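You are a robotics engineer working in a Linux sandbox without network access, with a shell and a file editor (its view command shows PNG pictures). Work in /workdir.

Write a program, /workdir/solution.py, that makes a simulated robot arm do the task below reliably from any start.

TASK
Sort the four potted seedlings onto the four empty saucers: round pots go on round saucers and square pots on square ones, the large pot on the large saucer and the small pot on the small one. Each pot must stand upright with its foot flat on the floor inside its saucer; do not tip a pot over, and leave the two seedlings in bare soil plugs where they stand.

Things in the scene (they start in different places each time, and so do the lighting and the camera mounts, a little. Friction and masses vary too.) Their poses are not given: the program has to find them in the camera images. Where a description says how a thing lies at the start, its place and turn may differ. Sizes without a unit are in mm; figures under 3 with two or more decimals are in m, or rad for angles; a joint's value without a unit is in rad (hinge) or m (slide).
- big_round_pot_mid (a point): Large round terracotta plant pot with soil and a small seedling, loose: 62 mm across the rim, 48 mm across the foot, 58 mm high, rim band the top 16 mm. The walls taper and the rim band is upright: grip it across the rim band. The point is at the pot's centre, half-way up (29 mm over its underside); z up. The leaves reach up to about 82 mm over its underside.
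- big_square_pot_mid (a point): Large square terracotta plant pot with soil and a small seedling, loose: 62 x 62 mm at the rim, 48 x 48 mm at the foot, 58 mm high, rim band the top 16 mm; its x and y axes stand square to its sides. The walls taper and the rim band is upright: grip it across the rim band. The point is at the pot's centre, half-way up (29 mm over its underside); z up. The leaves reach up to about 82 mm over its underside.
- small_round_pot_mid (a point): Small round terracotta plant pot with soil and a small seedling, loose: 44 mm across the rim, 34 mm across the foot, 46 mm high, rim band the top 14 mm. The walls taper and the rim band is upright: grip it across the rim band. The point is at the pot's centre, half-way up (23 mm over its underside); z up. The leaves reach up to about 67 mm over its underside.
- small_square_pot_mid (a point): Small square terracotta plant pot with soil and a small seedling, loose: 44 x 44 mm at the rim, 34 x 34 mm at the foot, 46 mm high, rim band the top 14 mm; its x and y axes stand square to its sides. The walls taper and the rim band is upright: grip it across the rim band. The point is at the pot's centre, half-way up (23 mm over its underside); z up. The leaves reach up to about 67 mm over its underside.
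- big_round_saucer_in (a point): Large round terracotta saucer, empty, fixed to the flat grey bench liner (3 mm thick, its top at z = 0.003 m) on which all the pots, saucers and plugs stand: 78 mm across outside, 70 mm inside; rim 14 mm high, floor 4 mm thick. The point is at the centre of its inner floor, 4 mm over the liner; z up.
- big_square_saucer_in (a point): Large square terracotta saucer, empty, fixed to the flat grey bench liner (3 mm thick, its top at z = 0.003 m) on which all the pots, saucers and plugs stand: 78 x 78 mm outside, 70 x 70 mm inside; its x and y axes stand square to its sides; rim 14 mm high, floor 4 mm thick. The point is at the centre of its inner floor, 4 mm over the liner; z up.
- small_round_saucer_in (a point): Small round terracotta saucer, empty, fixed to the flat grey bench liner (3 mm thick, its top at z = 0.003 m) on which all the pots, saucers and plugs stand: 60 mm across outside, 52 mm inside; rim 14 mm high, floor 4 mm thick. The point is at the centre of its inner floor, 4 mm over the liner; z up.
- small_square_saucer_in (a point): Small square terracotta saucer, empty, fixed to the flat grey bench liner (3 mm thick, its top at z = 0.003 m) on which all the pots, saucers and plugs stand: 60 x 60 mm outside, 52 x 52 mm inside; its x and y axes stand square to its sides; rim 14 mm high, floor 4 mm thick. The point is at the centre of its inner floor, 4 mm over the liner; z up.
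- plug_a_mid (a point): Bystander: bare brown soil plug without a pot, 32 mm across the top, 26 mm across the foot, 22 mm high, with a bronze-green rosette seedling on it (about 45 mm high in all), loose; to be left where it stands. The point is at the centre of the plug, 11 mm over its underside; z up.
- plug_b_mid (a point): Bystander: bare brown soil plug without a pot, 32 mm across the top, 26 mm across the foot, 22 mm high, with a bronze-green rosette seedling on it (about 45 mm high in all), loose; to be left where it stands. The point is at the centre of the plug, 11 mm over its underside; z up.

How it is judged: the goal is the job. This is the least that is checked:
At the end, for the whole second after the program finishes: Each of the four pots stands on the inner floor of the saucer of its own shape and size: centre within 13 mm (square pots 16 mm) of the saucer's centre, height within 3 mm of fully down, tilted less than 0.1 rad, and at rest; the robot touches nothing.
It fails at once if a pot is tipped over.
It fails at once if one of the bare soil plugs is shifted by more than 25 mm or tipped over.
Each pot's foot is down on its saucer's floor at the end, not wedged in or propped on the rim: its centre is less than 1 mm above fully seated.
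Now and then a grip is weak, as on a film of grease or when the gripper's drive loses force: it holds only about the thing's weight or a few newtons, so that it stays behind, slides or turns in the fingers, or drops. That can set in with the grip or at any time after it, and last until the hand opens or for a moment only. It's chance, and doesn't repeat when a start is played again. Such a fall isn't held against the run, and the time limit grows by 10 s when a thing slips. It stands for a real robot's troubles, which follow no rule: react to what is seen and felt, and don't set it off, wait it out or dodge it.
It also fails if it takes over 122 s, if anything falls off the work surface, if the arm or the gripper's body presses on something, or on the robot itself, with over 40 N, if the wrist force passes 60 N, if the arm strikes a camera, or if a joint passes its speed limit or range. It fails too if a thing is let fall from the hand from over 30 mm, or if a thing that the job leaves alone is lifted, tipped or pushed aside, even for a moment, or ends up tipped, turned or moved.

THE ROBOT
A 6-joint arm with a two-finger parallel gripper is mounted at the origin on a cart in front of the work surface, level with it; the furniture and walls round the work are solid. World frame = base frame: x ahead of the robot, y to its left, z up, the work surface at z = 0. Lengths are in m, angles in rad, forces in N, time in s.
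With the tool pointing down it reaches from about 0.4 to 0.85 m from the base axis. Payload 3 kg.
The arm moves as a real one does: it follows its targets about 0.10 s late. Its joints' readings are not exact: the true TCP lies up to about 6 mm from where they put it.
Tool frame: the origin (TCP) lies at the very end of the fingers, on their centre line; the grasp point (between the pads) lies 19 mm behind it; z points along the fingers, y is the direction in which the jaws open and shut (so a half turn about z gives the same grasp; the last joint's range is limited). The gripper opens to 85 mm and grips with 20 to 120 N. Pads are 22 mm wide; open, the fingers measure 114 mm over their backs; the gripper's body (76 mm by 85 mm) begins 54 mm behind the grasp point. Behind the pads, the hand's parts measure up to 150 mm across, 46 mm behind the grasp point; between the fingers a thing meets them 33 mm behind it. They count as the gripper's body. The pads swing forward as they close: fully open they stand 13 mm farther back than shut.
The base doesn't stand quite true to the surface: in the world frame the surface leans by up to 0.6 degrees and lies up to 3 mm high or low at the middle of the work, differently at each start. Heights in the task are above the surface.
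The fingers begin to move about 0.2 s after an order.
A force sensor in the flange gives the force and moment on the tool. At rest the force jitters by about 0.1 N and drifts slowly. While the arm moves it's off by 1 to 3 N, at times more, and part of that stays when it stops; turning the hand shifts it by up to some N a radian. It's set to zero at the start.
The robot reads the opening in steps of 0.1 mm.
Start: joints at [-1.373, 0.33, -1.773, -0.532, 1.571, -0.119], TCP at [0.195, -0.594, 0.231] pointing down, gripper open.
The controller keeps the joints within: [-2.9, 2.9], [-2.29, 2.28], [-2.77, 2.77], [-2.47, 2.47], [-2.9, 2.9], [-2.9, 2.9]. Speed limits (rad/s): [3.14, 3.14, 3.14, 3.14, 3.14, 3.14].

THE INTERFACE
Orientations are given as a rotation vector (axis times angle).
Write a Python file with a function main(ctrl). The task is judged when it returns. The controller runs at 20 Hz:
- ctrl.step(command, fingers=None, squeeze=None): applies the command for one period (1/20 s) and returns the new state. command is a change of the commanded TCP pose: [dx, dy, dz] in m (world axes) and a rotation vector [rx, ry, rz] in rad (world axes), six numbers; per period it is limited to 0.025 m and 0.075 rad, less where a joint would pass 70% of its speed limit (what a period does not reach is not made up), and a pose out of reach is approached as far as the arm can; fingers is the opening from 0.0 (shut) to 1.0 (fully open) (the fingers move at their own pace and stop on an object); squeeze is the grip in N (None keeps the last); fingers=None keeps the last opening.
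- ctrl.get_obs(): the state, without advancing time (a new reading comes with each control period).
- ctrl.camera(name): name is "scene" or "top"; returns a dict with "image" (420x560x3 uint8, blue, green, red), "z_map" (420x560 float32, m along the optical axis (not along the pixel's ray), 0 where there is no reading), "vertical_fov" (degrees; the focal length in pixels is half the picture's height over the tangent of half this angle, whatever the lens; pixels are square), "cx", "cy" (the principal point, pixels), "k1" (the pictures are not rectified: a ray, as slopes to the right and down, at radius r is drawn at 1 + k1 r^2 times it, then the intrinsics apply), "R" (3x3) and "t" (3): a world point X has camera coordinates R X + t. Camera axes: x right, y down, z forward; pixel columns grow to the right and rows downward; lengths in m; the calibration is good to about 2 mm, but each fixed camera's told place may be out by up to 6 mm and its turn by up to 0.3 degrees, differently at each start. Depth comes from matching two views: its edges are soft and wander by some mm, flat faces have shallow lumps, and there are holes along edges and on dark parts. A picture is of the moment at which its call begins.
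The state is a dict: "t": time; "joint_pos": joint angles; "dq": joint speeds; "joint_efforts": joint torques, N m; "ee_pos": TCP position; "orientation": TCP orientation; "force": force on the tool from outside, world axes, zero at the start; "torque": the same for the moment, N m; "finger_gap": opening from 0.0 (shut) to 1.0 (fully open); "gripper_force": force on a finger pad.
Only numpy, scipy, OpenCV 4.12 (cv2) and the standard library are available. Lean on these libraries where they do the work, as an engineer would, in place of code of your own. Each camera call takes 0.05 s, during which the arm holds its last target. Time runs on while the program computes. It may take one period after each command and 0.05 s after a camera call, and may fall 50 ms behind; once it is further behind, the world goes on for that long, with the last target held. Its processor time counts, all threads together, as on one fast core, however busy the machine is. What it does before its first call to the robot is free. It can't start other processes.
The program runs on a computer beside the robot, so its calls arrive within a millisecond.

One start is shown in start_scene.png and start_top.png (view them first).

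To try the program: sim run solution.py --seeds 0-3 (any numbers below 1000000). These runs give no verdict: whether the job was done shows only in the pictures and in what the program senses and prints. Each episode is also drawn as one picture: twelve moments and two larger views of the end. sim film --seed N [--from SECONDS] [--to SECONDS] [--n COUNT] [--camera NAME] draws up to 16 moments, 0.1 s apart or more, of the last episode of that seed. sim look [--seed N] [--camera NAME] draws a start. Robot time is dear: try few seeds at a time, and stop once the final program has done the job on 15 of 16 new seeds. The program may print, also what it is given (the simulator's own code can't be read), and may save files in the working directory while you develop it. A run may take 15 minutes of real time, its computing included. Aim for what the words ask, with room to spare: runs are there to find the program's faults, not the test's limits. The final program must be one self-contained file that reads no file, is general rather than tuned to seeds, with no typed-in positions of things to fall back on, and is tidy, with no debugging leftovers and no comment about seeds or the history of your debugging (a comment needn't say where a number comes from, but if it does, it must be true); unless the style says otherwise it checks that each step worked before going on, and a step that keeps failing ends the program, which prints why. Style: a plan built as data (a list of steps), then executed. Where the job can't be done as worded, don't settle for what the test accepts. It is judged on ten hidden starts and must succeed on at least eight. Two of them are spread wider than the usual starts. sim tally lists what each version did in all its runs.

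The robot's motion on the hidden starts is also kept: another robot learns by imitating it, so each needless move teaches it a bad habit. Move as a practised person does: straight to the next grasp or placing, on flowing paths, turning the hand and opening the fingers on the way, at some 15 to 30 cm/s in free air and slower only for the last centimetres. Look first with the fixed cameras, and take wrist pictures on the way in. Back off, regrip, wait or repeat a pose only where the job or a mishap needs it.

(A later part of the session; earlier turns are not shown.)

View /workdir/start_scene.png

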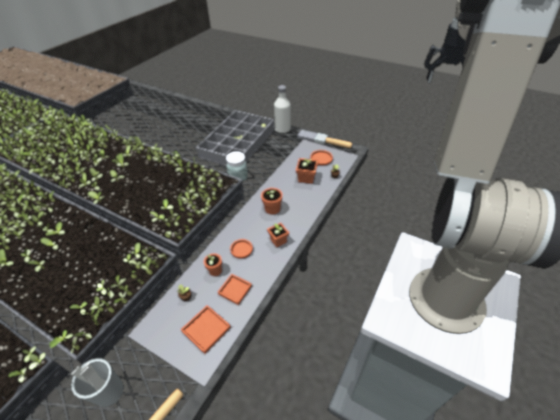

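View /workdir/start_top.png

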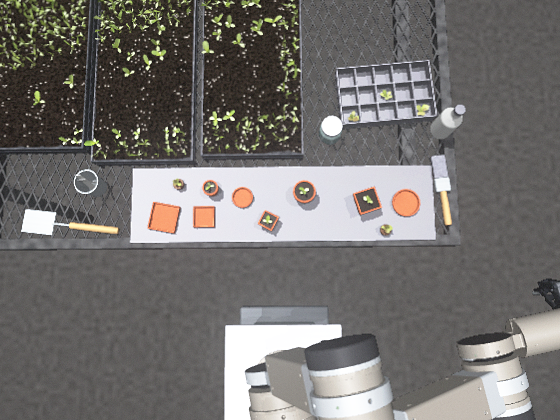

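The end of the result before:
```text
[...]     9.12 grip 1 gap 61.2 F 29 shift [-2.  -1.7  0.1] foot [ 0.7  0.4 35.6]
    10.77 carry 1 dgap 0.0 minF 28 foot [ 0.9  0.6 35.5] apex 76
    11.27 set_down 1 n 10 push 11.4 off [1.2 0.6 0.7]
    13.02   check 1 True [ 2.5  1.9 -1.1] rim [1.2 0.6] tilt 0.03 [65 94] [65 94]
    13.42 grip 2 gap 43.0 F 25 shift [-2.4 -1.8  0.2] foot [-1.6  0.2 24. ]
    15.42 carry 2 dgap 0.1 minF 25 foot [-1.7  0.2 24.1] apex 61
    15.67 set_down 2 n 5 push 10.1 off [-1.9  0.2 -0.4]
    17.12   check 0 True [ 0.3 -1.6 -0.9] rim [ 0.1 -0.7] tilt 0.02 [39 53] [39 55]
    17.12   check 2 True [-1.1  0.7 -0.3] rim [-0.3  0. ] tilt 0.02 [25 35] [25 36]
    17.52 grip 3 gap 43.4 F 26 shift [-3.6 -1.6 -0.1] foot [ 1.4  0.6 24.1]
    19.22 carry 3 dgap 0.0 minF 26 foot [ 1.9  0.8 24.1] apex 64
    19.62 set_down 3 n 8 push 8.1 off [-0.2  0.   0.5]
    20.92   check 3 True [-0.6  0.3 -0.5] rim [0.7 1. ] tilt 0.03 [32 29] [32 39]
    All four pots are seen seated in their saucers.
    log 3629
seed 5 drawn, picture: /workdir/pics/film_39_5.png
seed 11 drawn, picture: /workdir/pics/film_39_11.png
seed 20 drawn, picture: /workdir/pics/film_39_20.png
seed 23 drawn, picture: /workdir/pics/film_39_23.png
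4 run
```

```bash
cd /workdir; python3 - <<'E'
import pickle,cv2,numpy as np
L=pickle.load(open('logs/1398.pkl','rb'));P=L['pics'];print([(n,round(o['t'],2),a) for n,o,d,a in P[-5:]],P[-1][1]['ee_pos'])
cv2.imwrite('a.png',cv2.resize(np.vstack([np.hstack([P[i][2]['image'],P[i+1][2]['image']]) for i in(-4,-2)]),None,fx=1.5,fy=1.5))
for o in pickle.load(open('logs/7904.pkl','rb'))['obs']:
    if o['force'][2]>12 or 20.3<o['t']<21.9:print('%.2f'%o['t'],o['act'],o['cmd'][2].round(4),o['ee_pos'].round(4),o['force'].round(1),round(o['finger_gap']*85,1),round(o['gripper_force'],1))
E
```

View /workdir/a.png

```text
[('top', 19.61, 'carry'), ('top', 22.46, 'inspect'), ('scene', 22.51, 'inspect'), ('top', 23.21, 'find'), ('scene', 23.26, 'find')] [0.64346713 0.46317811 0.12655594]
20.34 grip 0.0343 [0.4563 0.1181 0.0352] [ 3.1 -1.1  9.4] 61.4 26.6
20.39 grip 0.0343 [0.4563 0.1182 0.0353] [ 4.8 -1.3  1.6] 61.4 27.5
20.49 carry 0.0347 [0.4563 0.1184 0.0353] [ 5.  -1.1  2.1] 61.4 27.5
20.54 carry 0.0365 [0.4562 0.1185 0.0353] [ 4.6 -0.8  0.6] 61.2 27.9
20.59 carry 0.0405 [0.4563 0.1185 0.0354] [ 4.1 -0.6 -3. ] 61.5 13.3
20.64 carry 0.0473 [0.4567 0.1185 0.0377] [ 4.6 -1.1 -2.5] 61.5 10.0
20.69 loosen 0.047 [0.4568 0.1185 0.0417] [ 3.6 -2.8 -2.1] 61.1 37.1
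20.74 loosen 0.0459 [0.4572 0.1186 0.045 ] [ 5.5 -0.6 -1.5] 61.1 37.1
20.79 loosen 0.0438 [0.4576 0.1186 0.0464] [ 5.9 -0.  -1.3] 61.1 37.1
20.84 loosen 0.0408 [0.4571 0.1181 0.0461] [ 4.1  0.1 -2.1] 61.1 37.1
20.89 loosen 0.0378 [0.4562 0.1173 0.0446] [ 3.3 -0.6 -1.8] 61.1 37.1
20.94 loosen 0.0357 [0.456  0.1166 0.0426] [ 5.  -0.6 -0.6] 61.1 37.1
20.99 loosen 0.0346 [0.4558 0.1159 0.0402] [ 4.8 -0.6 -1.7] 61.1 37.1
21.04 loosen 0.0343 [0.4554 0.1154 0.0381] [ 4.8 -0.4 -1.5] 61.1 37.1
21.09 loosen 0.0343 [0.456  0.1152 0.0377] [-0.1  1.2 20.9] 61.1 39.6
21.14 loosen 0.0343 [0.4563 0.1152 0.0376] [-3.6  1.3 30.6] 61.1 40.8
21.19 loosen 0.0343 [0.4564 0.1153 0.0376] [-4.1  1.  31.9] 61.1 41.0
21.24 loosen 0.0343 [0.4564 0.1153 0.0376] [-4.8  1.1 31.9] 61.1 41.0
21.29 loosen 0.0343 [0.456  0.1152 0.037 ] [ 4.1  0.  -0.5] 66.9 0.0
21.34 grip 0.0343 [0.4559 0.1152 0.0367] [4.5 0.3 0.3] 73.7 0.0
21.49 grip 0.0343 [0.4556 0.1151 0.0361] [4.2 1.1 0.2] 75.9 0.0
21.54 grip 0.0343 [0.4556 0.1148 0.036 ] [ 4.1  0.5 -0.2] 70.3 0.0
21.59 grip 0.0343 [0.4556 0.1146 0.0359] [ 4.4  0.  -0.1] 63.3 0.0
21.64 grip 0.0343 [0.4558 0.1145 0.036 ] [ 5.   2.6 17.2] 61.4 26.3
21.69 grip 0.0343 [0.4558 0.1145 0.036 ] [ 4.6  2.4 17.1] 61.4 26.3
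21.79 carry 0.0347 [0.4558 0.1145 0.036 ] [ 4.5  2.4 17.2] 61.4 26.3
21.84 carry 0.0365 [0.4558 0.1145 0.036 ] [ 4.4  2.5 17.3] 61.4 26.3
21.89 carry 0.0406 [0.4557 0.1145 0.0361] [ 5.3 -0.3  2.4] 61.2 26.7
```

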